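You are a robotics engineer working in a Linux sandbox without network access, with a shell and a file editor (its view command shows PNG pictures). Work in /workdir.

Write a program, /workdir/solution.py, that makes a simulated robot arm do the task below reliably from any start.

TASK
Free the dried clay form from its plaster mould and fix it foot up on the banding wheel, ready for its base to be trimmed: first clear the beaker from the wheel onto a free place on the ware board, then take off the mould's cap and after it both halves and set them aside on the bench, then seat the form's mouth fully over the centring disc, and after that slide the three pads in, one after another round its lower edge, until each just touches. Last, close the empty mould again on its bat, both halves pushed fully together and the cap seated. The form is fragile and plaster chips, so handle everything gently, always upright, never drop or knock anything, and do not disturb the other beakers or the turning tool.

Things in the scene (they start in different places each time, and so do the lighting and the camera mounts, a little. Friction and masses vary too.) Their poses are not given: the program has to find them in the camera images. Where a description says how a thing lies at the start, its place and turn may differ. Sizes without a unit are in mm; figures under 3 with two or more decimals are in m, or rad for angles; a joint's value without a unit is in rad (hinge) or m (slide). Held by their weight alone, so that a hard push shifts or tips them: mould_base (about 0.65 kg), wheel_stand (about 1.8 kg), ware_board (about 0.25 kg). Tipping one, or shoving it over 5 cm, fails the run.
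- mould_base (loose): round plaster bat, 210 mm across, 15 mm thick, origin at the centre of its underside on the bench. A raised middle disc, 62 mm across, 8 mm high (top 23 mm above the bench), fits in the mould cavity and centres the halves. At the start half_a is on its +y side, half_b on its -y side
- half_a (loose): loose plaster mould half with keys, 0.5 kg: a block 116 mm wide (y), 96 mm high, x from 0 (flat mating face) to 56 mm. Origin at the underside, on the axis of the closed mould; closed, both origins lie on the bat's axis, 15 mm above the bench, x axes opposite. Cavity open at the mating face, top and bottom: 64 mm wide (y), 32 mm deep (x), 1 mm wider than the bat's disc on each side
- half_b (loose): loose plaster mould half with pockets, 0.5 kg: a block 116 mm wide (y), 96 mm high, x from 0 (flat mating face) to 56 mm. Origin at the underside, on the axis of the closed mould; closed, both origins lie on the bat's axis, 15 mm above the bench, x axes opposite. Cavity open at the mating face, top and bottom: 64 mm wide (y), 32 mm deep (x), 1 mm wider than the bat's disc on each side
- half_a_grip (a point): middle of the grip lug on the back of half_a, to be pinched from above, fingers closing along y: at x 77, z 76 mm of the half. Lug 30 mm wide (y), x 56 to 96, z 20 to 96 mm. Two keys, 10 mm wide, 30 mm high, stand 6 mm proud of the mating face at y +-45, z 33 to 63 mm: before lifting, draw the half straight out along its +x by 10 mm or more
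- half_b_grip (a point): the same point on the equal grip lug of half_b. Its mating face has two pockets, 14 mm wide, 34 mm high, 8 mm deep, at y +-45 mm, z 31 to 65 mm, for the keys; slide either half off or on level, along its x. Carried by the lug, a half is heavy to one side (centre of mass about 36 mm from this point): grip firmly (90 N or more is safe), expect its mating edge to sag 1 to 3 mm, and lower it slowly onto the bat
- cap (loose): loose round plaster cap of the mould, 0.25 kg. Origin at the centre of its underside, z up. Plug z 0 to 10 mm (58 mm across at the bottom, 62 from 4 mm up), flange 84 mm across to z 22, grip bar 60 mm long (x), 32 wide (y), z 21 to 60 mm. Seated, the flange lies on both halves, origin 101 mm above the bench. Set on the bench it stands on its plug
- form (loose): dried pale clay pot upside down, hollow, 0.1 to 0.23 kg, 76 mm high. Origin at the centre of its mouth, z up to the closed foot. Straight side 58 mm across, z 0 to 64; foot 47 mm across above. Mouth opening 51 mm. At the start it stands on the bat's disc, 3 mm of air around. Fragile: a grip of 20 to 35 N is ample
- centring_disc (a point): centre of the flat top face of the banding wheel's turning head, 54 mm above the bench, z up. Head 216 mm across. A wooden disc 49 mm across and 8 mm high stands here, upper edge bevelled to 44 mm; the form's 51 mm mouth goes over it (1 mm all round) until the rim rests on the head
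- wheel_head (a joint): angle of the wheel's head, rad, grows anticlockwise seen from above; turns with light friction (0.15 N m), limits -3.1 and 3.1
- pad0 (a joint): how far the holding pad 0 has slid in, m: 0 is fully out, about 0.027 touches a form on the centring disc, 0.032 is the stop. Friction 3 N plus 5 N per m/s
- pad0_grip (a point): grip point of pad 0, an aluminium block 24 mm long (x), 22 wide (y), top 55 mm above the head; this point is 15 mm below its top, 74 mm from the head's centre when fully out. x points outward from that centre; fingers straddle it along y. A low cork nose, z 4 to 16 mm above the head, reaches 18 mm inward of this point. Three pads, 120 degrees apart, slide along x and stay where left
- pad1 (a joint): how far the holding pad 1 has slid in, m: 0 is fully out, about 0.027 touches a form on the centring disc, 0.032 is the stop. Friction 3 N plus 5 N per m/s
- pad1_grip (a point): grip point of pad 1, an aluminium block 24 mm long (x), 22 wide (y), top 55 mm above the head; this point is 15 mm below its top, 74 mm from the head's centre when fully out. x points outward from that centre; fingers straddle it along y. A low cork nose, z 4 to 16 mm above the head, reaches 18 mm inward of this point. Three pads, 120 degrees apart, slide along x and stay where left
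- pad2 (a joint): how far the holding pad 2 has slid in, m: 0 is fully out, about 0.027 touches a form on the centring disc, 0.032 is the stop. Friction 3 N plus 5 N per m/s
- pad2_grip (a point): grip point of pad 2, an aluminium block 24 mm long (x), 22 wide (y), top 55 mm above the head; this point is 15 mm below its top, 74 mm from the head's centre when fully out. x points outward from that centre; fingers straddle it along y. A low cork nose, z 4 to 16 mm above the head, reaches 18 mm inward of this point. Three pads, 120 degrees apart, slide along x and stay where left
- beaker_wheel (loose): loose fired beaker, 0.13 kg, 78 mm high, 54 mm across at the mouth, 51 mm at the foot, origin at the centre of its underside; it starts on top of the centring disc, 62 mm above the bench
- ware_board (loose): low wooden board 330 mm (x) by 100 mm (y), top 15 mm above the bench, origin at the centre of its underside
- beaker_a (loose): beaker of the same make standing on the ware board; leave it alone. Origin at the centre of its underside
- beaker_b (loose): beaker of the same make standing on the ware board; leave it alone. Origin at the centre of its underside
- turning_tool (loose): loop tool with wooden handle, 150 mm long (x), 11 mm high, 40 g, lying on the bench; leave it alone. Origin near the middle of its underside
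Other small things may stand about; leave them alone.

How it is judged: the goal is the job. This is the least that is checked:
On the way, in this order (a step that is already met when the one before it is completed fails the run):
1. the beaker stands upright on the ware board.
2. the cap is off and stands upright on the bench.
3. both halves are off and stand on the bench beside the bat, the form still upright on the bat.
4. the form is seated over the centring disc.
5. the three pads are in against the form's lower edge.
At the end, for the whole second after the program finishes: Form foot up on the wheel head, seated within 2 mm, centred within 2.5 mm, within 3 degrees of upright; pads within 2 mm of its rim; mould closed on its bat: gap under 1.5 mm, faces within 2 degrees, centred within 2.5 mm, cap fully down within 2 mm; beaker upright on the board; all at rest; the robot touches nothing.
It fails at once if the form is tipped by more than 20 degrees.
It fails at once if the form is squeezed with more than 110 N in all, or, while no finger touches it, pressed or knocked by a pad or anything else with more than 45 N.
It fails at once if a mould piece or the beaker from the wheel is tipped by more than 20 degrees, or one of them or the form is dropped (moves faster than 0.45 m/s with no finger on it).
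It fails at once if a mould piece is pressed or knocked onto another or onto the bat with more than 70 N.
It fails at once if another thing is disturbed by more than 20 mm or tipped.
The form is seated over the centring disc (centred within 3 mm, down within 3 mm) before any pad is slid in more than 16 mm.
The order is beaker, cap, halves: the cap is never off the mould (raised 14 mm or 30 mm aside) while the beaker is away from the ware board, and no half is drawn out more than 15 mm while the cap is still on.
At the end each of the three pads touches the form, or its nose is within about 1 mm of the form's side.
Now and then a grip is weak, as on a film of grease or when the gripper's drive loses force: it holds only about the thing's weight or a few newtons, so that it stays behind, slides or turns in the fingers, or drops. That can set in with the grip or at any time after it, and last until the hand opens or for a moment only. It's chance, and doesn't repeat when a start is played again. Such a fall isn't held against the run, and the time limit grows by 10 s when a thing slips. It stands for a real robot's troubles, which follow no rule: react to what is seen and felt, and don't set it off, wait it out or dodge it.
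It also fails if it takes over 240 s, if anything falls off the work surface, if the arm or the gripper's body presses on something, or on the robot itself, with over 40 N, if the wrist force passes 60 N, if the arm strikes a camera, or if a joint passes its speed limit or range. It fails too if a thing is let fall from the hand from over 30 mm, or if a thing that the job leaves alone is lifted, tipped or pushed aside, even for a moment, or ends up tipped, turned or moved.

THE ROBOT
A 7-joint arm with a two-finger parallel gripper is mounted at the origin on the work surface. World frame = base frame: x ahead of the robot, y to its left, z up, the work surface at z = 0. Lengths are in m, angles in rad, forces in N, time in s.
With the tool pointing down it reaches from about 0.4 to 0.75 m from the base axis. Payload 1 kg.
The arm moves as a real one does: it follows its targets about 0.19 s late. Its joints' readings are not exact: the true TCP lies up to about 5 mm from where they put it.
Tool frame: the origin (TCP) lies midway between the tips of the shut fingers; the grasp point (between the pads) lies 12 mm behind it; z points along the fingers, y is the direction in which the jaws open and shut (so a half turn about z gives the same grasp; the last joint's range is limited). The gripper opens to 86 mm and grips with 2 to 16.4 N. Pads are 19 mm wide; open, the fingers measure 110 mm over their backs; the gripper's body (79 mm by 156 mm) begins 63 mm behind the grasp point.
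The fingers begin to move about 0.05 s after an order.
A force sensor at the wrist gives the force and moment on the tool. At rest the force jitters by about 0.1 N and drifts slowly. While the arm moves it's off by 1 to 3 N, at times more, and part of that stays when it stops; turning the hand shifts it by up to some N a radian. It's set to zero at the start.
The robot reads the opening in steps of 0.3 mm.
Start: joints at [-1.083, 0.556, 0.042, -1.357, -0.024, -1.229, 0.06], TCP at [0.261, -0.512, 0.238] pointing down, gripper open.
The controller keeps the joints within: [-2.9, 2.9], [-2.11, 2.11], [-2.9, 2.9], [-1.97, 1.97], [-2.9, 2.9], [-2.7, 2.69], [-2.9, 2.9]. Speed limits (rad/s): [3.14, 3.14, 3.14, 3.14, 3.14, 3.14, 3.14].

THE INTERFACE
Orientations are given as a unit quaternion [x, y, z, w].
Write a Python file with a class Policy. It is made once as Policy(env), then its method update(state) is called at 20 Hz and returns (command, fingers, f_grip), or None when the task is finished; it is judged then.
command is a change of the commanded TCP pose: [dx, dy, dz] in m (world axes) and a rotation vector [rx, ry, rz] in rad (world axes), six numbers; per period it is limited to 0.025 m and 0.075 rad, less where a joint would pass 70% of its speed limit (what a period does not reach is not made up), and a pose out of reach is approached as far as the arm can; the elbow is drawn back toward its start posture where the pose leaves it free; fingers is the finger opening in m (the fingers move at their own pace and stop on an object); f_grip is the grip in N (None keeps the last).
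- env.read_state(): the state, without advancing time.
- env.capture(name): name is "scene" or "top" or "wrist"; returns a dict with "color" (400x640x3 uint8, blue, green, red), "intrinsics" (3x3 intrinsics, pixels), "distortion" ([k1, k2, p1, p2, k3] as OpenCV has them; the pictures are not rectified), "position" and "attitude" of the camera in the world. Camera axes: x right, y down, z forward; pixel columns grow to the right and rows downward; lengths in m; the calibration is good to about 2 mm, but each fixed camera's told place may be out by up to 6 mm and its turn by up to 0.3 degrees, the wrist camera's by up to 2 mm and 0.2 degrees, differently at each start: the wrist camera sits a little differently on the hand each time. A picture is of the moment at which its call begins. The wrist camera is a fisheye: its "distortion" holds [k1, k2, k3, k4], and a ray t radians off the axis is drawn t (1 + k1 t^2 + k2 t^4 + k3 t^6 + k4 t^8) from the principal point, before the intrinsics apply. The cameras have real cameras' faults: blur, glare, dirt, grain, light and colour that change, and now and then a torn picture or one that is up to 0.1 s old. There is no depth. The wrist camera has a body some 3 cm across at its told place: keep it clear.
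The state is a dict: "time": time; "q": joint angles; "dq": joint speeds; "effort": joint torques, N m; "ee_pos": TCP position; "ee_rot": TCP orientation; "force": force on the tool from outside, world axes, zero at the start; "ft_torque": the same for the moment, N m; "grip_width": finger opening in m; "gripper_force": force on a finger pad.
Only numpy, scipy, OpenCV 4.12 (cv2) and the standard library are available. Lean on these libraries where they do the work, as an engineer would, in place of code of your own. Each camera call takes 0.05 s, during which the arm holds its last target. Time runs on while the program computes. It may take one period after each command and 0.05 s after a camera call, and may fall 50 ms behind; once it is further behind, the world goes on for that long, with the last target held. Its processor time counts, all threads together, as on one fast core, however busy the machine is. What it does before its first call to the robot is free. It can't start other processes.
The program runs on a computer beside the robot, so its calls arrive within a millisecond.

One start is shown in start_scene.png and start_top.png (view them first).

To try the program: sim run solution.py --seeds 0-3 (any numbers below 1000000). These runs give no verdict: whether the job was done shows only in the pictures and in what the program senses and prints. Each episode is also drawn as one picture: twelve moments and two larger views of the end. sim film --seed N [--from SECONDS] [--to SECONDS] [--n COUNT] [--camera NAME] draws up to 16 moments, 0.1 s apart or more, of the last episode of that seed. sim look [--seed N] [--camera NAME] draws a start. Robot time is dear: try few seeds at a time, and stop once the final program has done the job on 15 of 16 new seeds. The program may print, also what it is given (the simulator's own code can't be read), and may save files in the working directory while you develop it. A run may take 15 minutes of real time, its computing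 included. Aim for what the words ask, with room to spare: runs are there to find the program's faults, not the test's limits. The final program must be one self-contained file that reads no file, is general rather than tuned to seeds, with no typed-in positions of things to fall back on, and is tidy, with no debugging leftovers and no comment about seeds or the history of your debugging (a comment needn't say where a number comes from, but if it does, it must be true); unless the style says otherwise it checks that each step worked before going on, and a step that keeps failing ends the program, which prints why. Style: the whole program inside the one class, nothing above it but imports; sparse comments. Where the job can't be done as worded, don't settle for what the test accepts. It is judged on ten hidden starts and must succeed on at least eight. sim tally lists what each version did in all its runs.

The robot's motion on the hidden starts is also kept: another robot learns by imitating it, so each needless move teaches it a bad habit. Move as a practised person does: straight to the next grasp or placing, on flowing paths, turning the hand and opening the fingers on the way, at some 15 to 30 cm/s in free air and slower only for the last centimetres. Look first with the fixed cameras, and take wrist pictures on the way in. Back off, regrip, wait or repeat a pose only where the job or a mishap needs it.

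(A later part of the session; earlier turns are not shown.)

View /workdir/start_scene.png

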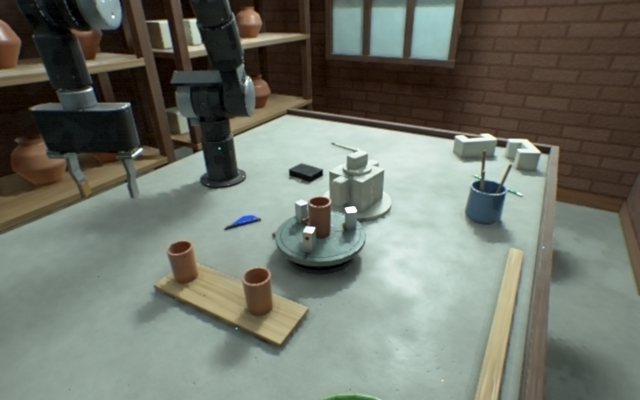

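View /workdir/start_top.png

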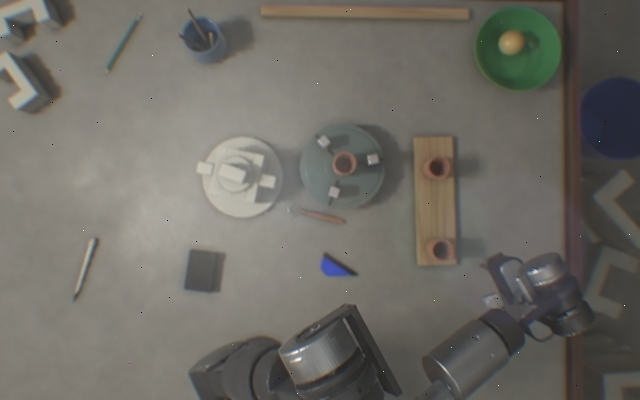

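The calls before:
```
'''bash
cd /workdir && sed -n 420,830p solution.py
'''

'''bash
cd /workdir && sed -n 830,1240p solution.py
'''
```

```text
        """Score, at every place of the plan, of a shape's outer outline at its own height z."""
        rows = self.models[shape].edges
        rows = rows[np.isclose(rows[:, 2], z)]
        rows = rows[np.hypot(*rows[:, :2].T) >= min(0.049, 0.95 * np.hypot(*rows[:, :2].T).max())]
        rows = self.to_world(Record(pos=0, rot=self.turn(yaw)), rows)
        cells = np.round(rows[:, :2] / self.CELL).astype(int)
        n = np.abs(cells).max()
        kernel = np.zeros((2 * n + 1, 2 * n + 1, 2), np.float32)
        angle = 2 * np.arctan2(rows[:, 4], rows[:, 3])
        np.add.at(kernel, tuple((cells + n).T), -np.column_stack([np.cos(angle), np.sin(angle)]))
        maps = [sum(cv2.filter2D(field[..., k], -1, kernel[..., k], borderType=cv2.BORDER_CONSTANT)
                    for k in (0, 1)) / len(rows) for field in fields]
        return np.mean([0.8 * cv2.dilate(m, np.ones((5, 5))) + 0.2 * m for m in maps], 0)

    def away(self, place, distance):
        return np.linalg.norm(self.cells - place, axis=2) > distance

    def peak(self, score, allowed):
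        index = np.unravel_index(np.where(allowed, score, -1).argmax(), score.shape)
        return self.cells[index], score[index]

    def survey(self, views):
        """Find everything in the top and scene views; returns what was not found well."""
        fields = {z: [self.edge_field(v, z / 1000) for v in views] for z in (15, 54, 93, 140)}
        free = self.away(0, 0.3)
        wheel, _ = self.peak(self.match(fields[54], "head", 0)
                             + self.match(fields[140], "beaker", 0.078), free)
        bat, _ = self.peak(self.match(fields[15], "bat", 0.015), free & self.away(wheel, 0.2))
        free &= self.away(wheel, 0.14) & self.away(bat, 0.14)
        mouths = self.match(fields[93], "beaker", 0.078)
        first, _ = self.peak(mouths, free)
        second, _ = self.peak(mouths, free & self.away(first, 0.05) & ~self.away(first, 0.3))
        near = ~self.away(first, 0.16) & ~self.away(second, 0.16)
        trials = [(*self.peak(self.match(fields[15], "board", 0.015, yaw), near), yaw)
                  for yaw in np.arctan2(*(second - first)[::-1]) + np.linspace(-0.24, 0.24, 9)]
        board, _, board_yaw = max(trials, key=lambda trial: trial[1])

        self.add("head", "head", (*wheel, 0.054))
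        self.add("beaker", "beaker", (*wheel, 0.062), 0, "head", (0.002, 0.002, 0, 0))
        for k, name in enumerate(self.PADS):
            yaw = k * 2 * np.pi / 3
            self.add(name, "pad", self.things["head"].pos + 0.072 * self.turn(yaw)[:, 0], yaw, "head")
        self.add("bat", "bat", (*bat, 0))
        self.add("half_a", "half", (*bat, 0.015), np.pi / 2, "bat", (0.0003, 0.0003, 0, 0.003))
        self.add("half_b", "half", (*bat, 0.015), -np.pi / 2, "bat", (0.0003, 0.0003, 0, 0.003))
        self.add("board", "board", (*board, 0), board_yaw)
        self.add("beaker_a", "beaker", (*first, 0.015))
        self.add("beaker_b", "beaker", (*second, 0.015))
        missing = []
        for name, yaws in (("head", np.arange(-10, 10) * np.pi / 30), ("bat", np.arange(-8, 9) * 0.08),
                           ("board", [0]), ("beaker_a", [0]), ("beaker_b", [0])):
            if self.locate(views, name, yaws, 0.012) < 0.15:
                missing.append(name)
        for name in ("beaker_a", "beaker_b"):
            self.things[name].base, self.things[name].cov = "board", self.level_cov(0.003, 0.003, 0, 0)
        for name in self.PADS:
            slide = 0.002 * np.r_[self.things[name].rot[:, 0], 0, 0, 0]
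            self.things[name].cov = self.level_cov(0, 0, 0, 0) + np.outer(slide, slide)
        self.add("cap", "cap", self.things["bat"].pos + 0.101 * self.UP, 0, "bat", (0.0002, 0.0002, 0, 0.15))
        group, others = self.split(["cap"])
        yaw = self.scan(views, group, others, np.arange(24) * np.pi / 24, 0.009, 0.003, 3)[0][5]
        group[0].rot = self.turn(yaw)
        self.clutter = self.find_clutter(views[0])
        return missing

    def locate(self, views, name, yaws, span):
        group, others = self.split(self.family(name))
        change, score = self.scan(views, group, others, yaws, span, 0.003, 3)
        self.shift(group, change)
        fits = [self.fit(v, group, others, self.level_cov(0.01, 0.01, 0, 0.1), 0.009) for v in views]
        # The steeper a view, the less its camera's errors move what it sees.
        weights = [f.share * (v.pos[2] / np.linalg.norm(v.pos - group[0].pos)) ** 2 + 1e-6
                   for v, f in zip(views, fits)]
        self.shift(group, np.average([f.change for f in fits], 0, weights))
        return score

    def find_clutter(self, view):
        """Likely height of unknown things, wherever the bench shows edges of brightness or colour."""
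        image = self.plan_view(view, 0.005)
        grey = image.mean(2, keepdims=True)
        image = grey + 2.5 * cv2.GaussianBlur(image - grey, (0, 0), 1.2)
        slope = np.hypot(cv2.Sobel(image, -1, 1, 0, scale=1 / 8), cv2.Sobel(image, -1, 0, 1, scale=1 / 8))
        slope = np.sqrt((slope ** 2).mean(2)) / cv2.blur(grey, (25, 25))
        known = np.zeros(slope.shape, np.float32)
        for thing in self.things.values():
            for solid in self.corners(thing):
                self.paint(known, view.pos + (solid - view.pos) / (1 - solid[:, 2:] / view.pos[2]), 1)
        edges = (slope > max(0.018, 3.5 * np.median(slope))) & (self.widen(known, 0.015) == 0)
        labels, _ = ndimage.label(edges)
        edges &= np.bincount(labels.ravel())[labels] >= 20
        # Edges close to the known things are shadows or the low turning tool.
        far = ndimage.distance_transform_edt(self.heights(0) == 0) * self.CELL > 0.105
        return np.float32(edges * np.where(far, 0.04, 0.013))

    # ---------------------------------------------------------------- free space

    def cell_of(self, points):
        index = np.round((points[..., :2] - self.cells[0, 0]) / self.CELL).astype(int)
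        return tuple(np.moveaxis(index.clip(0, np.array(self.cells.shape[:2]) - 1), -1, 0))

    def corners(self, thing):
        """Corner points in the world of each of a thing's solids."""
        a = np.linspace(0, 2 * np.pi, 24)
        solids = [list(product(*box)) for box in thing.model.boxes]
        solids += [[(max(c[:2]) * np.cos(b), max(c[:2]) * np.sin(b), z) for b in a for z in c[2:]]
                   for c in thing.model.cones]
        return [np.array(solid) @ thing.rot.T + thing.pos for solid in solids]

    def paint(self, plan, points, value):
        hull = cv2.convexHull(np.column_stack(self.cell_of(points)[::-1]).astype(np.int32))
        cv2.fillConvexPoly(plan, hull, float(value))

    def heights(self, margin, skip=None):
        """Height of what stands at each place of the plan, widened by the margin."""
        plan = np.zeros(self.cells.shape[:2], np.float32)
        solids = [c for name, t in self.things.items() if name != skip for c in self.corners(t)]
        for solid in sorted(solids, key=lambda solid: solid[:, 2].max()):
            self.paint(plan, solid, solid[:, 2].max())
        return self.widen(plan, margin)

    def widen(self, plan, margin):
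        size = 2 * round(margin / self.CELL) + 1
        return cv2.dilate(plan, cv2.getStructuringElement(cv2.MORPH_ELLIPSE, (size, size)))

    def hand_points(self, opening):
        """Points on the fingers and the underside of the gripper, in the tool frame."""
        w = opening / 2
        points = [(x, s * y, z) for s in (-1, 1) for x in (-0.01, 0.01)
                  for y, z in ((w, 0), (w + 0.008, 0), (w + 0.012, -0.035), (w + 0.045, -0.064))]
        points += [(x, y, -0.072) for x in np.linspace(-0.04, 0.04, 5) for y in np.linspace(-0.08, 0.08, 9)]
        return np.array(points + [(0.08, -0.014, -0.125)])

    def bench_places(self, wishes):
        """For each thing a free place on the bench near its wish, with room for the hand."""
        taken, plan, chosen = self.widen(self.clutter, 0.018), self.heights(0.02), {}
        plan[self.widen(self.clutter, 0.024) > 0.02] = 0.3
        for name, wish in wishes.items():
            thing = self.things[name]
            x, z, width = self.GRASPS[thing.model.shape]
            rot = self.turn(self.heading(thing.rot))
            body, grasp = thing.model.edges[::5, :3] @ rot.T, rot @ (x, 0, z)
            hand = self.hand_points(width + 0.024) @ (rot * (1, -1, -1)).T + grasp
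            places = self.cells[::3, ::3].reshape(-1, 2)
            reach = np.linalg.norm(places + grasp[:2], axis=1)
            inside = (places[:, 0] > 0.27) & (np.abs(places[:, 1]) < 0.5)
            places = places[inside & (reach > 0.47) & (reach < 0.75)]
            places = places[np.linalg.norm(places - wish[:2], axis=1).argsort()]
            for batch in np.array_split(places, len(places) // 200):
                under, around = (self.cell_of(batch[:, None] + p[:, :2]) for p in (body, hand))
                good = ~(taken[under] + plan[under]).any(1) & (plan[around] < hand[:, 2] - 0.008).all(1)
                if good.any():
                    break
            else:
                raise self.Failure(f"no free place on the bench for {name}")
            chosen[name] = np.r_[batch[good.argmax()], 0]
            room = np.zeros_like(plan)
            self.paint(room, np.vstack([body, hand[hand[:, 2] < 0.09]]) + chosen[name], body[:, 2].max())
            plan = np.maximum(plan, self.widen(room, 0.018))
        return chosen

    def board_place(self):
        """The place on the ware board that best keeps clear of its ends and of the other beakers."""
        board = self.things["board"]
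        places = np.mgrid[-0.125:0.126:0.005, -0.012:0.013:0.004, 0.015:0.016].reshape(3, -1).T
        world = places @ board.rot.T + board.pos
        gap = np.min([np.linalg.norm(world - self.things[n].pos, axis=1)
                      for n in ("beaker_a", "beaker_b")], 0)
        reach = np.hypot(*world[:, :2].T)
        gap[(reach > 0.825) | (reach < 0.46)] = 0
        merit = (np.minimum(gap, 0.09) - 0.3 * (reach - 0.74).clip(0) - 40 * places[:, 1] ** 2
                 - 0.02 * np.linalg.norm(world - self.things["head"].pos, axis=1))
        if gap[merit.argmax()] < 0.062:
            raise self.Failure("no free place on the ware board")
        return places[merit.argmax()]

    # ---------------------------------------------------------------- motion

    def now(self):
        return self.state["time"]

    def force(self, count=1):
        return np.median([s["force"] for s in list(self.history)[-count:]], 0)

    def velocity(self):
        old, new = self.history[-2], self.history[-1]
        change = self.pose_of(self.hand_of(new)) - self.pose_of(self.hand_of(old))
        change[5] = self.wrap(change[5])
        return change / max(new["time"] - old["time"], self.PERIOD)

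    def within_reach(self, pose):
        """Lean the hand where the elbow could not otherwise bend or stretch far enough."""
        wrist = pose[:3] - self.HAND * self.attitude(pose)[:, 2] - self.SHOULDER * self.UP
        stretch = np.linalg.norm(wrist)
        lean = (np.clip(stretch, *self.STRETCH) - stretch) / self.HAND
        return pose + np.r_[0, 0, 0, lean * np.cross(self.UP, wrist / stretch)]

    def tick(self):
        """Let one period pass, keeping the held thing's pose and watching the grip."""
        yield
        if self.held:
            hand = self.hand_of(self.state)
            self.carry_along(hand)
            if hand.width < self.held.width - 0.005:
                name, self.held = self.held.name, None
                raise self.Mishap(f"{name} slipped out of the fingers")
            self.held.carried |= np.linalg.norm(hand.pos - self.held.origin[:3]) > 0.035
            if self.can_put_back() and self.state["gripper_force"] < 0.4 * self.GRIP:
                raise self.Mishap(f"the grip on {self.held.name} is weak")

    def carry_along(self, hand):
        thing = self.things[self.held.name]
        thing.pos, thing.rot = hand.pos + hand.rot @ self.held.pos, hand.rot @ self.held.rot

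    def pause(self, seconds):
        for _ in range(round(seconds / self.PERIOD)):
            yield from self.tick()

    def halt(self):
        self.target = self.pose_of(self.hand_of(self.state), self.target[5])
        self.target[2] += 0.15 * max(self.velocity()[2], 0)

    @staticmethod
    def ease(u):
        u = np.clip(u, 0, 1)
        return u * u * (3 - 2 * u)

    @staticmethod
    def unease(s):
        return 0.5 - np.sin(np.arcsin(1 - 2 * np.clip(s, 0, 1)) / 3)

    @staticmethod
    def duration(distance, speed, accel):
        return max(1.5 * abs(distance) / speed, np.sqrt(6 * abs(distance) / accel), 0.1)

    def plan_path(self, start, end, opening, entry, wary):
        """Top height, and start and length in time of the rise, the crossing and the descent."""
        speed, accel = (0.26, 0.8) if self.held else (0.3, 1.1)
        points = np.vstack([self.hand_points(w) for w in (self.state["grip_width"], opening)])
        if self.held:
            edges = self.things[self.held.name].model.edges[::3, :3]
            points = np.vstack([points, edges @ self.held.rot.T + self.held.pos])
        name = self.held and self.held.name
        plan = np.maximum(self.heights(0.009, name), self.widen(self.clutter, 0.009))
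        margin, spare = 0.01, 0.008
        if name in self.HALVES:
            # A half is carried low over flat things, so that it does not topple if it slips.
            margin, spare, plan = 0.007, 0.001, plan + 0.008 * (plan > 0.045)
        share = np.linspace(0, 1, 41)
        along = self.ease(share)
        poses = start + np.outer(along, end - start)
        offsets = np.array([points @ self.attitude(pose).T for pose in poses])
        needed = (plan[self.cell_of(offsets + poses[:, None, :3])] - offsets[..., 2]).max(1) + margin
        needed[along > 0.8] = needed[along > 0.8].clip(end[2] + entry)
        if self.held and name not in self.HALVES:
            # Rise far enough to see that the thing comes along before moving it sideways.
            needed[along < 0.2] = needed[along < 0.2].clip(self.held.origin[2] + 0.026)
        way = np.linalg.norm((end - start)[:2]) + 0.05 * abs((end - start)[5])
        between = (along * way > 0.0015) & ((1 - along) * way > 0.0015)
        top = max([start[2], end[2], *(needed[between] + spare)])
        rise = self.duration(top - start[2], speed, accel)
        fall = self.duration(top - end[2], 0.05 if wary else 0.7 * speed, 0.5 * accel)
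        cross = max(self.duration(np.linalg.norm((end - start)[:2]), speed, accel),
                    self.duration(np.linalg.norm((end - start)[3:]), 1.3, 5))
        clear = rise * self.unease((needed - start[2]) / max(top - start[2], 1e-6))
        cross_at = max([0, *(clear - cross * share)[between & (needed > start[2])]])
        sunk = fall * self.unease((top - needed) / max(top - end[2], 1e-6))
        fall_at = max([0.7 * rise, cross_at + cross - 0.75 * fall,
                       *(cross_at + cross * share - sunk)[between & (needed > end[2])]])
        return top, np.array([0, cross_at, fall_at]), np.array([rise, cross, fall])

    def travel(self, goal, watch=None, opening=None, lead=(0, 0, 0), entry=0.0, wary=False):
        """Move in one arc, over whatever is in the way, to a goal that pictures may still correct.

        The lead is a slow first stretch; the entry is the least straight descent at the end.
        """
        lead = np.r_[lead, 0, 0, 0]
        start, aim = self.target + lead, goal()
        top, begins, lengths = self.plan_path(start, aim, opening or self.state["grip_width"], entry, wary)
        lead_time = self.duration(np.linalg.norm(lead), 0.08, 0.25)
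        begins += 0.75 * lead_time * lead.any()
        total, t0, looked, due, t = (begins + lengths).max(), self.now(), -1, False, 0
        sunk, near = self.held and self.held.sunk, False
        while t < total:
            t = self.now() - t0 + self.PERIOD
            if due:
                self.look(watch if near else None)
                t = looked = t + self.PERIOD
            near = watch and np.linalg.norm((self.state["ee_pos"] - aim[:3])[:2]) < 0.1
            often = near or (self.held and self.can_put_back())
            due = (near or self.held) and t - looked > (0.09 if often else 0.29) and t < total - 0.05
            # The arm holds its target during a picture, so the step before one is made longer.
            rise, cross, fall = self.ease((t + 0.5 * self.PERIOD * bool(due) - begins) / lengths)
            aim += 0.4 * (goal() - aim)
            self.target = start + cross * (aim - start) + lead * (self.ease(t / lead_time) - 1)
            self.target[2] += rise * (top - start[2]) + fall * (aim[2] - top) - cross * (aim - start)[2]
            if self.held:
                self.target[2] += (self.held.sunk - sunk) * (1 - fall)
            if opening and cross > 0.05:
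                self.opening = opening
            yield from self.tick()
            if t > 0.6 and np.linalg.norm(self.force() - self.force(12)) > 11:
                raise self.Mishap("the hand met something on its way")
        self.target = goal()

    def settle(self, goal, tolerance):
        """Let the hand catch up with its goal, asking less of it the longer it takes."""
        for count in range(20):
            self.target = goal()
            if np.linalg.norm(self.target[:3] - self.state["ee_pos"]) < tolerance * (1 + 0.08 * count):
                return
            yield from self.tick()

    def push(self, goal, direction, beyond, limit, drag=0.0, fast=0.025, slow=0.008, watch=None):
        """Feel along a line for a contact expected at the goal, going at most so far beyond it.

        Returns how far short of the goal the hand stopped, and whether it felt the contact.
        """
        advance, free, steady = self.target[:3] @ direction, self.force(4), None
        for count in range(200):
            pose = goal()
            error = pose[:3] - self.state["ee_pos"]
            short = error @ direction
            if steady is None and short < 0.004:
                steady = self.force(4)
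            if steady is None:
                felt = (free - self.force()) @ direction > limit + drag + 2.5
            else:
                # Past the expected contact less force counts, since the support itself may be sliding.
                share = np.interp(short, (-0.003, 0.001), (0.35, 1))
                felt = (steady - self.force()) @ direction > share * limit
            ahead = advance - self.state["ee_pos"] @ direction
            stop = felt or short < -beyond or ahead > 0.025
            if stop:
                # The wrist gives about 1 mm per N sideways; let that spring relax.
                advance -= ahead + 0.001 * max((free - self.force())[:2] @ direction[:2], 0)
            else:
                left = pose[:3] @ direction - advance
                advance += self.PERIOD * np.clip((left - 0.002) / 0.15, slow, fast)
            # Friction in the joints pulls a slow hand off its line; steer against that.
            aside = np.clip(error - short * direction, -0.003, 0.003) * (not stop)
            self.target = pose + np.r_[0.6 * aside + (advance - pose[:3] @ direction) * direction, 0, 0, 0]
            if stop:
                return short, felt
            if watch and count % 4 == 1 and short > 0.007:
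                watch()
            yield from self.tick()
        raise self.Mishap("a push did not end")

    # ---------------------------------------------------------------- handling

    def look(self, name):
        """One wrist picture, to check the held thing and to update the named one."""
        view = self.picture("wrist")
        if self.held:
            self.carry_along(view.hand)
            self.check_hold(view)
        if name:
            self.track(view, name)

    def slip_in_view(self, view):
        """The held thing's best pose between the pads, its share matched, and that of its old pose."""
        group, others = self.split([self.held.name])
        thing, (across, axis, down) = group[0], view.hand.rot.T
        # Only a half is heavy to one side and may swing about the pads; the rest can only slide.
        swings = self.held.name in self.HALVES
        swing = swings * np.r_[np.cross(axis, thing.pos - view.hand.pos + 0.012 * down), axis]
        modes = np.array([np.r_[0.001 * across, 0, 0, 0], np.r_[0.002 * down, 0, 0, 0], 0.03 * swing])
        cov = modes.T @ modes + np.diag(np.square([3e-4] * 3 + [0.004] * 3))
        still = self.align(view, self.outline(view, group, others), thing.pos, cov / 400, 2.0)[2]
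        slides = np.outer(np.arange(0, 0.03, 0.0015), down)
        starts = []
        for angle in (-0.24, -0.12, 0, 0.12, 0.24) if swings else (0,):
            scores = self.scores(view, self.moved(group, angle * swing), others, slides)
            starts.append((scores.max(), angle * swing + np.r_[slides[scores.argmax()], 0, 0, 0]))
        start = max(starts, key=lambda s: s[0])[1]
        fits = [(trial, self.fit(view, trial, others, cov)) for trial in (group, self.moved(group, start))]
        trial, fit = fits[int(fits[1][1].share > fits[0][1].share + 0.05)]
        return self.moved(trial, fit.change)[0], fit.share, still

    def can_put_back(self):
        """Whether the held thing is off its support, but still close above firm ground."""
        low = self.held.name in self.HALVES and self.things[self.held.name].pos[2] < 0.05
        return not self.held.resting and (low or not self.held.carried)

    def check_hold(self, view):
        """If the held thing has clearly slid or turned, put it back or else follow it."""
        held, thing = self.held, self.things[self.held.name]
        slid, share, still = self.slip_in_view(view)
        believed, seen = (self.to_world(t, thing.model.edges)[:, :3] for t in (thing, slid))
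        # The cap's height in the fingers is the hardest to judge.
        least, gain = (0.009, 0.15) if held.name == "cap" else (0.0045, 0.22)
        if np.linalg.norm(seen - believed, axis=1).max() < least or share < max(0.45, still + gain):
            held.doubts = 0
            return
        held.doubts += 1
        sure = held.doubts > 1 or share > still + 0.3
        if self.can_put_back() and (sure or abs(seen[:, 2].min() - held.floor) < 0.006):
            raise self.Mishap(f"{held.name} is slipping")
        if sure:
            print(f"{held.name} moved in the fingers")
            held.pos, held.rot = (slid.pos - view.hand.pos) @ view.hand.rot, view.hand.rot.T @ slid.rot
            held.sunk += believed[:, 2].min() - seen[:, 2].min()
            self.carry_along(view.hand)

    def nearest_yaw(self, yaw, place, period=np.pi, near=None):
        """Of the hand turns that do the same, the nearest that the wrist can take easily."""
        near = self.target[5] if near is None else near
        options = near + self.wrap(yaw - near, period) + period * np.arange(-2, 3)
        twist = np.abs(options - np.arctan2(place[1], place[0]))
        return options[(np.abs(options - near) + 10 * (twist - 2.5).clip(0)).argmin()]
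```

```text

    def grasp_pose(self, name, yaw):
        thing = self.things[name]
        x, z, _ = self.GRASPS[thing.model.shape]
        if len(thing.model.boxes):
            yaw += self.wrap(self.heading(thing.rot) - yaw, np.pi)
        return np.r_[thing.pos + thing.rot @ (x, 0, z), np.cross(self.UP, thing.rot[:, 2])[:2], yaw]

    def lean_to_board(self, yaw):
        """The tilt about the jaws' axis that lets the hand stand the beaker upright on a far place."""
        board, (ahead, axis, _) = self.things["board"], self.turn(yaw).T
        place = board.pos + board.rot @ self.board_place()
        angle = max(np.hypot(*place[:2]) - 0.745, 0) / self.HAND * np.sign(ahead @ place)
        return np.r_[0, 0, 0, -angle * axis]

    def pick(self, name, wary):
        thing = self.things[name]
        x, z, width = self.GRASPS[thing.model.shape]
        flat = len(thing.model.boxes) > 0
        yaw = self.nearest_yaw(self.heading(thing.rot) if flat else self.target[5], thing.pos)
        if name in self.HALVES and self.on_bat(self.mate_of(name)):
            # This way round the camera sees the seam.
            yaw = self.nearest_yaw(self.heading(thing.rot) + np.pi, thing.pos, 2 * np.pi)
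        lean = self.lean_to_board(yaw) if name == "beaker" else 0

        def goal():
            return self.grasp_pose(name, yaw) + lean

        yield from self.travel(goal, name, min(width + 0.024, self.SPAN), entry=0.03, wary=wary)
        self.opening = width + 0.012
        yield from self.tick()
        self.look(name)
        yield from self.settle(goal, 0.0015)
        self.opening, self.preload_until = 0, self.now() + 0.175
        for _ in range(10):
            yield from self.tick()
            before = self.history[-2]["grip_width"]
            if self.state["gripper_force"] > 0.6 * self.GRIP and before - self.state["grip_width"] < 0.0005:
                break
        hand = self.hand_of(self.state)
        if abs(hand.width - width) > 0.004:
            raise self.Mishap(f"the fingers did not close on {name}")
        # The fingers centre the thing between them and square up its flat sides.
        point = (thing.pos + thing.rot @ (x, 0, z) - hand.pos) @ hand.rot * (1, 0, 1)
        rot = hand.rot.T @ thing.rot
        if flat:
            rot = self.turn(-self.wrap(self.heading(rot), np.pi)) @ rot
        self.held = Record(name=name, pos=point - rot @ (x, 0, z), rot=rot, width=hand.width,
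                           origin=self.target.copy(), floor=thing.pos[2], doubts=0, sunk=0.0,
                           carried=False, resting=False)
        thing.base = None

    def placing_pose(self, pos, yaw):
        """The hand pose that has the held thing upright at a place."""
        rot = self.turn(yaw) @ self.held.rot.T
        return self.pose_of(Record(pos=pos - rot @ self.held.pos, rot=rot), self.target[5])

    def lower(self, place, yaw, watch=None, lead=(0, 0, 0.008), above=0.005, entry=0.012, limit=2.0):
        """Carry the held thing over a place and feel it down; returns how high it stopped."""
        yield from self.travel(lambda: self.placing_pose(place() + above * self.UP, yaw()), watch,
                               lead=lead, entry=entry)
        self.held.carried = True
        short, felt = yield from self.push(lambda: self.placing_pose(place(), yaw()), -self.UP,
                                           0.007 + abs(self.held.sunk), limit, slow=0.012,
                                           watch=lambda: self.look(watch))
        self.held.resting = True
        if not felt:
            raise self.Mishap(f"{self.held.name} was not felt to touch down")
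        return short

    def release(self, base, height, leave=True):
        """Open the fingers round a thing that stands at a known height on its base or the bench."""
        thing = self.things[self.held.name]
        self.opening, self.held = min(self.held.width + (0.022 if leave else 0.003), self.SPAN), None
        thing.base, thing.rot, thing.seen = base, self.turn(self.heading(thing.rot)), self.target.copy()
        thing.cov = self.level_cov(0.001, 0.001, 0 if base else 0.001, 0.01)
        thing.pos[2] = self.things[base or "bat"].pos[2] + height
        self.preload_until = self.now() + 0.175 * leave
        yield from self.pause(0.2)

    def transfer(self, name, put, *args):
        for attempt in range(6):
            try:
                if attempt:
                    yield from self.recover(name)
                if not self.held:
                    if put == self.put_aside and self.at_spot(name):
                        return
                    yield from self.pick(name, wary=attempt > 0)
                yield from put(name, *args)
                return
            except self.Mishap as mishap:
                print("Mishap:", mishap)
        raise self.Failure(f"{name} could not be put in its place")

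    def glide(self, end):
        start = self.target.copy()
        count = round(self.duration(np.linalg.norm((end - start)[:3]), 0.12, 0.5) / self.PERIOD)
        for k in range(count):
            self.target = start + self.ease((k + 1) / count) * (end - start)
            yield from self.tick()

    def put_back(self):
        """Stand a slipping thing where it came from; a half on the bat or at its place on the bench."""
        held, thing, bat = self.held, self.things[self.held.name], self.things["bat"]
        held.resting, goal, above = True, held.origin, np.inf
        if held.name in self.HALVES:
            place, above = np.r_[self.spots[held.name][:2], bat.pos[2]], 0.018
            if self.on_bat(held.name):
                place, above = np.r_[thing.pos[:2], bat.pos[2] + 0.015], 0.004
            goal = self.placing_pose(place, self.heading(thing.rot))
        yield from self.glide(np.r_[goal[:2], min(self.target[2], goal[2] + above), goal[3:]])
        yield from self.pause(0.25)
        yield from self.push(lambda: goal, -self.UP, 0, 2.0)
        thing.pos = goal[:3] + self.attitude(goal) @ held.pos

    def recover(self, name):
        """After a mishap: let go of the thing where it is supported, then draw back and find it."""
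        self.halt()
        thing = self.things[name]
        if self.held and self.can_put_back():
            yield from self.put_back()
        if self.held and not self.held.resting:
            yield from self.glide(self.target + 0.015 * np.eye(6)[2])
            return
        if self.held:
            # A light grip lets a thing that stands on one edge sink back gently.
            self.held, self.grip = None, self.LIGHT_GRIP
            yield from self.pause(0.3)
        self.opening, self.grip = min(self.GRASPS[thing.model.shape][2] + 0.028, self.SPAN), self.GRIP
        yield from self.pause(0.3)
        over = self.grasp_pose(name, 0)[:2]
        end = np.r_[over, max(self.target[2], thing.pos[2] + 0.11), 0, 0, self.target[5]]
        for _ in range(3):
            yield from self.travel(lambda: end)
            yield from self.settle(lambda: end, 0.002)
            if self.find(name):
                return
            end[2] += 0.03
        raise self.Failure(f"{name} is not to be found standing near where it was lost")

    def resting_poses(self, name):
        """Upright poses on a grid round a lost thing's last place, on whatever can carry it there."""
        thing, floor, plan = self.things[name], self.things["bat"].pos[2], self.heights(0, name)
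        rot = self.turn(self.heading(thing.rot))
        points = thing.model.edges[:, :3] @ rot.T
        for place in thing.pos + np.mgrid[-4:5, -4:5, 0:1].reshape(3, -1).T * 0.018:
            under = plan[self.cell_of(place + points)]
            rests = np.where(under > 0, under, floor) - points[:, 2]
            for level in np.unique(rests[points[:, 2] < 0.011].round(3)):
                fits = np.mean(np.abs(rests - level) < 0.002) > 0.04 and np.mean(rests > level + 0.003) < 0.12
                if fits and floor - 0.003 < level < thing.pos[2] + 0.012:
                    yield Record(model=thing.model, pos=np.r_[place[:2], level], rot=rot)

    def find(self, name):
        """Search the wrist view for a lost thing: first where it should be, then all round."""
        view, scene = self.picture("wrist", 3), self.picture("scene", 3)
        (thing,), others = self.split([name])
        yaws = np.arange(-3, 4) * 0.12 if len(thing.model.boxes) else [0]
        poses = sorted(self.resting_poses(name), key=lambda p: np.linalg.norm(p.pos - thing.pos))
        for count, enough in ((4, 0.58), (len(poses), 0.42)):
            scans = [self.scan([view], [pose], others, yaws, 0.009, 0.003) for pose in poses[:count]]
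            found = []
            for k in np.argsort([-score for _, score in scans])[:6]:
                trial = self.moved([poses[k]], scans[k][0])
                for tilt in (1e-4, 1e-4, 0.1, 0.1):
                    cov = np.diag(np.square([0.003, 0.003, 0.03 * tilt, tilt, tilt, 0.1]))
                    fit = self.fit(view, trial, others, cov)
                    trial = self.moved(trial, fit.change)
                    leans = trial[0].rot[2, 2] < np.cos(0.08)
                    if fit.count > 40 and leans == (tilt > 0.01):
                        # The side view tells heights apart that the wrist camera can confuse.
                        side = self.scan([scene], trial, others, [0], 0.009, 0.003)[1]
                        found.append((fit.share + 0.5 * side - 0.1 * leans, fit.share, leans, trial[0]))
            _, share, leans, best = max(found, key=lambda f: f[0], default=(0, 0, False, None))
            if share > enough:
                thing.pos, thing.rot, thing.base, thing.seen = best.pos, best.rot, None, None
                thing.cov = self.level_cov(0.002, 0.002, 0.002 * leans, 0.03)
                return True
        return False

    def mate_of(self, name):
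        return self.HALVES[1 - self.HALVES.index(name)]

    def on_bat(self, name):
        return np.linalg.norm((self.things[name].pos - self.things["bat"].pos)[:2]) < 0.052

    def at_spot(self, name):
        return np.linalg.norm(self.things[name].pos - self.spots[name]) < 0.015

    def room_behind(self, out):
        """How far a half may be drawn out in a direction with its lug well clear of the wheel."""
        lug = self.things["bat"].pos + 0.096 * out
        return max(np.linalg.norm((self.things["head"].pos - lug)[:2]) - 0.108 - 0.014, 0.018)

    def free_half(self, name):
        """Take a half's weight; returns the straight draw that frees it if it is on the bat."""
        half, bat = self.things[name], self.things["bat"]
        rest, start = self.force(3)[2], self.target[2]
        for _ in range(20):
            if rest - self.force()[2] > 3 or self.state["ee_pos"][2] > start + 0.003:
                break
            self.target[2] = min(self.target[2] + 0.0008, start + 0.004)
            yield from self.tick()
        self.target[2] = self.state["ee_pos"][2] + 0.001
        out = half.rot[:, 0] * (1, 1, 0)
        offset = (half.pos - bat.pos) * (1, 1, 0)
        if np.linalg.norm(offset) < 0.035:
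            return (min(0.043, self.room_behind(out)) - offset @ out) * out + 0.005 * self.UP
        return 0.008 * self.UP

    # ---------------------------------------------------------------- the steps

    def put_on_board(self, name):
        board, spot = self.things["board"], self.board_place()
        yaw = self.heading(self.things[name].rot)
        short = yield from self.lower(lambda: board.pos + board.rot @ spot, lambda: yaw, "board", above=0.006)
        if short > 0.008:
            raise self.Mishap("the beaker stopped above the board")
        yield from self.release("board", 0.015)

    def put_aside(self, name, yaw=None):
        place, lead = np.r_[self.spots[name][:2], self.things["bat"].pos[2]], 0.012 * self.UP
        yaw = self.heading(self.things[name].rot) if yaw is None else yaw
        if name in self.HALVES:
            lead = yield from self.free_half(name)
        if (yield from self.lower(lambda: place, lambda: yaw, lead=lead)) > 0.007:
            raise self.Mishap(f"{name} stopped above the bench")
        yield from self.release(None, 0)

    def insert(self, name, place, watch, depth, limit):
        """Lower the held thing over or into its seat; where it catches, look again and retry."""
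        yaw, lead = self.heading(self.things[name].rot), 0.008 * self.UP
        for attempt in range(3):
            if attempt:
                print(f"Mishap: {name} caught above its seat")
                self.held.resting, lead = False, np.zeros(3)
                yield from self.glide(self.target + 0.035 * np.eye(6)[2])
            short = yield from self.lower(place, lambda: yaw, watch, lead, depth + 0.006, 0.02, limit)
            if short < depth - 0.0035:
                return
            # It may be down all the same, having slid in the fingers.
            slid, share, _ = self.slip_in_view(self.picture("wrist"))
            if share > 0.45 and slid.pos[2] - place()[2] < 0.0035:
                return
        raise self.Mishap(f"{name} does not go into its seat")

    def seat_form(self, name):
        head = self.things["head"]
        yield from self.insert(name, lambda: head.pos, "head", 0.008, 3.5)
        yield from self.release("head", 0)

    def pad_order(self):
        """The round of the pads, with a hand turn for each, that takes the least travel and turning."""
        rounds = []
        for names in permutations(self.PADS):
            pos, yaws, cost = self.target[:3], [self.target[5]], 0
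            for name in (*names, "half_b"):
                thing = self.things[name]
                period = np.pi / 2 if name in self.PADS else np.pi
                yaws.append(self.nearest_yaw(self.heading(thing.rot), thing.pos, period, yaws[-1]))
                cost += np.linalg.norm(thing.pos - pos) + 0.1 * abs(yaws[-1] - yaws[-2])
                pos = thing.pos
            rounds.append((cost, list(zip(names, yaws[1:]))))
        return min(rounds)[1]

    def slide_pad(self, name, yaw):
        """Push a pad in with the shut fingertips: a gripped pad lets the arm lift or drag the wheel."""
        pad, head = self.things[name], self.things["head"]
        edgewise = abs(np.cos(yaw - self.heading(pad.rot))) > 0.7
        behind = 0.012 + (self.FINGER_EDGE if edgewise else self.FINGER_BACK)

        def pose(radius):
            turn = yaw + self.wrap(self.heading(pad.rot) - yaw, np.pi / 2)
            return np.r_[head.pos + (radius + behind) * pad.rot[:, 0] + 0.036 * self.UP, 0, 0, turn]

        for _ in range(3):
            try:
                yield from self.travel(lambda: pose(0.083), name, 1e-4)
                yield from self.settle(lambda: pose(0.083), 0.008)
                short, felt = yield from self.push(lambda: pose(0.047), -pad.rot[:, 0], 0.004, 2.2, 4.0, 0.05)
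                pad.pos = head.pos + (0.047 + max(short, 0)) * pad.rot[:, 0]
                self.target[:3] += 0.002 * pad.rot[:, 0]
                yield from self.pause(0.15)
                if felt and short < 0.0035:
                    return
                print(f"Mishap: {name} did not come to touch the form")
            except self.Mishap as mishap:
                print("Mishap:", mishap)
                self.halt()
        raise self.Failure(f"{name} could not be slid in")

    def fit_halves(self, view, depth_doubt):
        """Fit both halves in one view; returns whether both were seen well."""
        fitted = {}
        for name in self.HALVES:
            group, others = self.split([name])
            for span in (0.009, 0):
                fit = self.fit(view, group, others, self.level_cov(0.003, 0.003, depth_doubt, 0.03), span)
                group = self.moved(group, fit.change)
            if fit.share < 0.35 or fit.count < 30:
                return False
            fitted[name] = group[0]
        for name, seen in fitted.items():
            self.things[name].pos, self.things[name].rot = seen.pos, seen.rot
        return True

    def close_half(self, name, yaw):
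        """Stand a half on the bat, a little out, and push it home with the fingers eased open."""
        half, mate, bat = self.things[name], self.things[self.mate_of(name)], self.things["bat"]
        second, behind = self.on_bat(self.mate_of(name)), 0.056 + self.FINGER_EDGE

        def facing():
            return self.heading(mate.rot) + np.pi if second else self.heading(bat.rot) + yaw

        def place(distance):
            return bat.pos + 0.015 * self.UP + distance * self.turn(facing())[:, 0]

        def line_up_keys():
            if (self.state["ee_pos"] - end[:3]) @ out > 0.028:
                return
            view = self.picture("wrist")
            half.pos = half.pos - out * max(behind - (view.hand.pos - half.pos) @ out, 0)
            if self.fit_halves(view, 0.002):
                offset = (view.hand.pos - end[:3] + mate.pos - half.pos) @ side
                end[:3] += side * np.clip(offset, -0.002, 0.002)

        lead = yield from self.free_half(name)
        start = min(0.028, self.room_behind(self.turn(facing())[:, 0]))
        if (yield from self.lower(lambda: place(start), facing, "bat", lead, entry=0)) > 0.006:
            raise self.Mishap(f"{name} stopped above the bat")
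        yield from self.release("bat", 0.015, leave=False)
        out, side, _ = self.turn(facing()).T
        end = np.r_[place(behind)[:2], self.state["ee_pos"][2], 0, 0, self.nearest_yaw(facing(), bat.pos)]
        beyond, speed, watch = (0.003, 0.021, line_up_keys) if second else (0.0005, 0.03, None)
        short, _ = yield from self.push(lambda: end, -out, beyond, 3.0, 4.0, speed, watch=watch)
        half.pos, half.cov = place(short), self.level_cov(0.001, 0.001, 0, 0.006)
        self.target[:3] += 0.002 * out
        self.opening = 0.05
        yield from self.pause(0.2)

    def mould_fault(self, depth_doubt):
        """Says what is wrong with the seam between the halves, if anything."""
        seen = any(self.fit_halves(self.picture("wrist"), depth_doubt) for _ in range(3))
        a, b = (self.things[name] for name in self.HALVES)
        a.pos[2] = b.pos[2] = self.things["bat"].pos[2] + 0.015
        # The bevels make even a tight seam look about 1 mm wide.
        gap = (a.pos - b.pos) @ a.rot[:, 0] - 0.001
        if not seen:
            return "the seam of the mould cannot be made out"
        return f"the halves are {1000 * gap:.1f} mm apart" if gap > 0.0013 else None

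    def close_mould(self, yaws):
        bat, name = self.things["bat"], "half_a"
        yield from self.transfer("half_b", self.close_half, yaws["half_b"])
        for _ in range(4):
            yield from self.transfer(name, self.close_half, yaws[name])
            fault = self.mould_fault(0.002)
            if not fault:
                return
            print("Mishap:", fault)
            name = max(self.HALVES, key=lambda n: (self.things[n].pos - bat.pos) @ self.things[n].rot[:, 0])
        raise self.Failure(fault)

    def seat_cap(self, name):
        a, b = self.things["half_a"], self.things["half_b"]
        yield from self.insert(name, lambda: (a.pos + b.pos) / 2 + 0.086 * self.UP, "bat", 0.01, 2.5)
        yield from self.release("bat", 0.101)

    def job(self):
        self.calibrate_mount(self.picture("wrist", 3))
        for _ in range(3):
            missing = self.survey([self.picture("top", 3), self.picture("scene", 3)])
            yield from self.tick()
            if not missing:
                break
        else:
            raise self.Failure("could not find " + ", ".join(missing))
        bat = self.things["bat"]
        yaws = {name: self.heading(self.things[name].rot) for name in ("half_b", "half_a")}
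        wishes = {name: bat.pos + 0.1 * self.turn(yaw)[:, 0] for name, yaw in yaws.items()}
        self.spots = self.bench_places({**wishes, "cap": wishes["half_a"]})

        yield from self.transfer("beaker", self.put_on_board)
        # The arm's height error, found at the wheel, is nearly the same at the mould.
        self.shift(self.split(self.family("bat"))[0], np.eye(6)[2] * (self.things["head"].pos[2] - 0.054))
        bat.cov = self.level_cov(0.006, 0.006, 0.0015, 0.03)

        yield from self.transfer("cap", self.put_aside)
        self.add("form", "form", bat.pos + 0.023 * self.UP, 0, "bat", (0.001, 0.001, 0, 0))
        for name in self.HALVES:
            yield from self.transfer(name, self.put_aside, yaws[name])

        yield from self.transfer("form", self.seat_form)
        for name, turn in self.pad_order():
            yield from self.slide_pad(name, turn)

        yield from self.close_mould({name: yaw - self.heading(bat.rot) for name, yaw in yaws.items()})
        yield from self.transfer("cap", self.seat_cap)
        end = self.target + 0.07 * np.eye(6)[2]
        yield from self.travel(lambda: end, "bat")
        fault = self.mould_fault(0)
        if fault:
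            raise self.Failure(fault)
        print("Done.")
```

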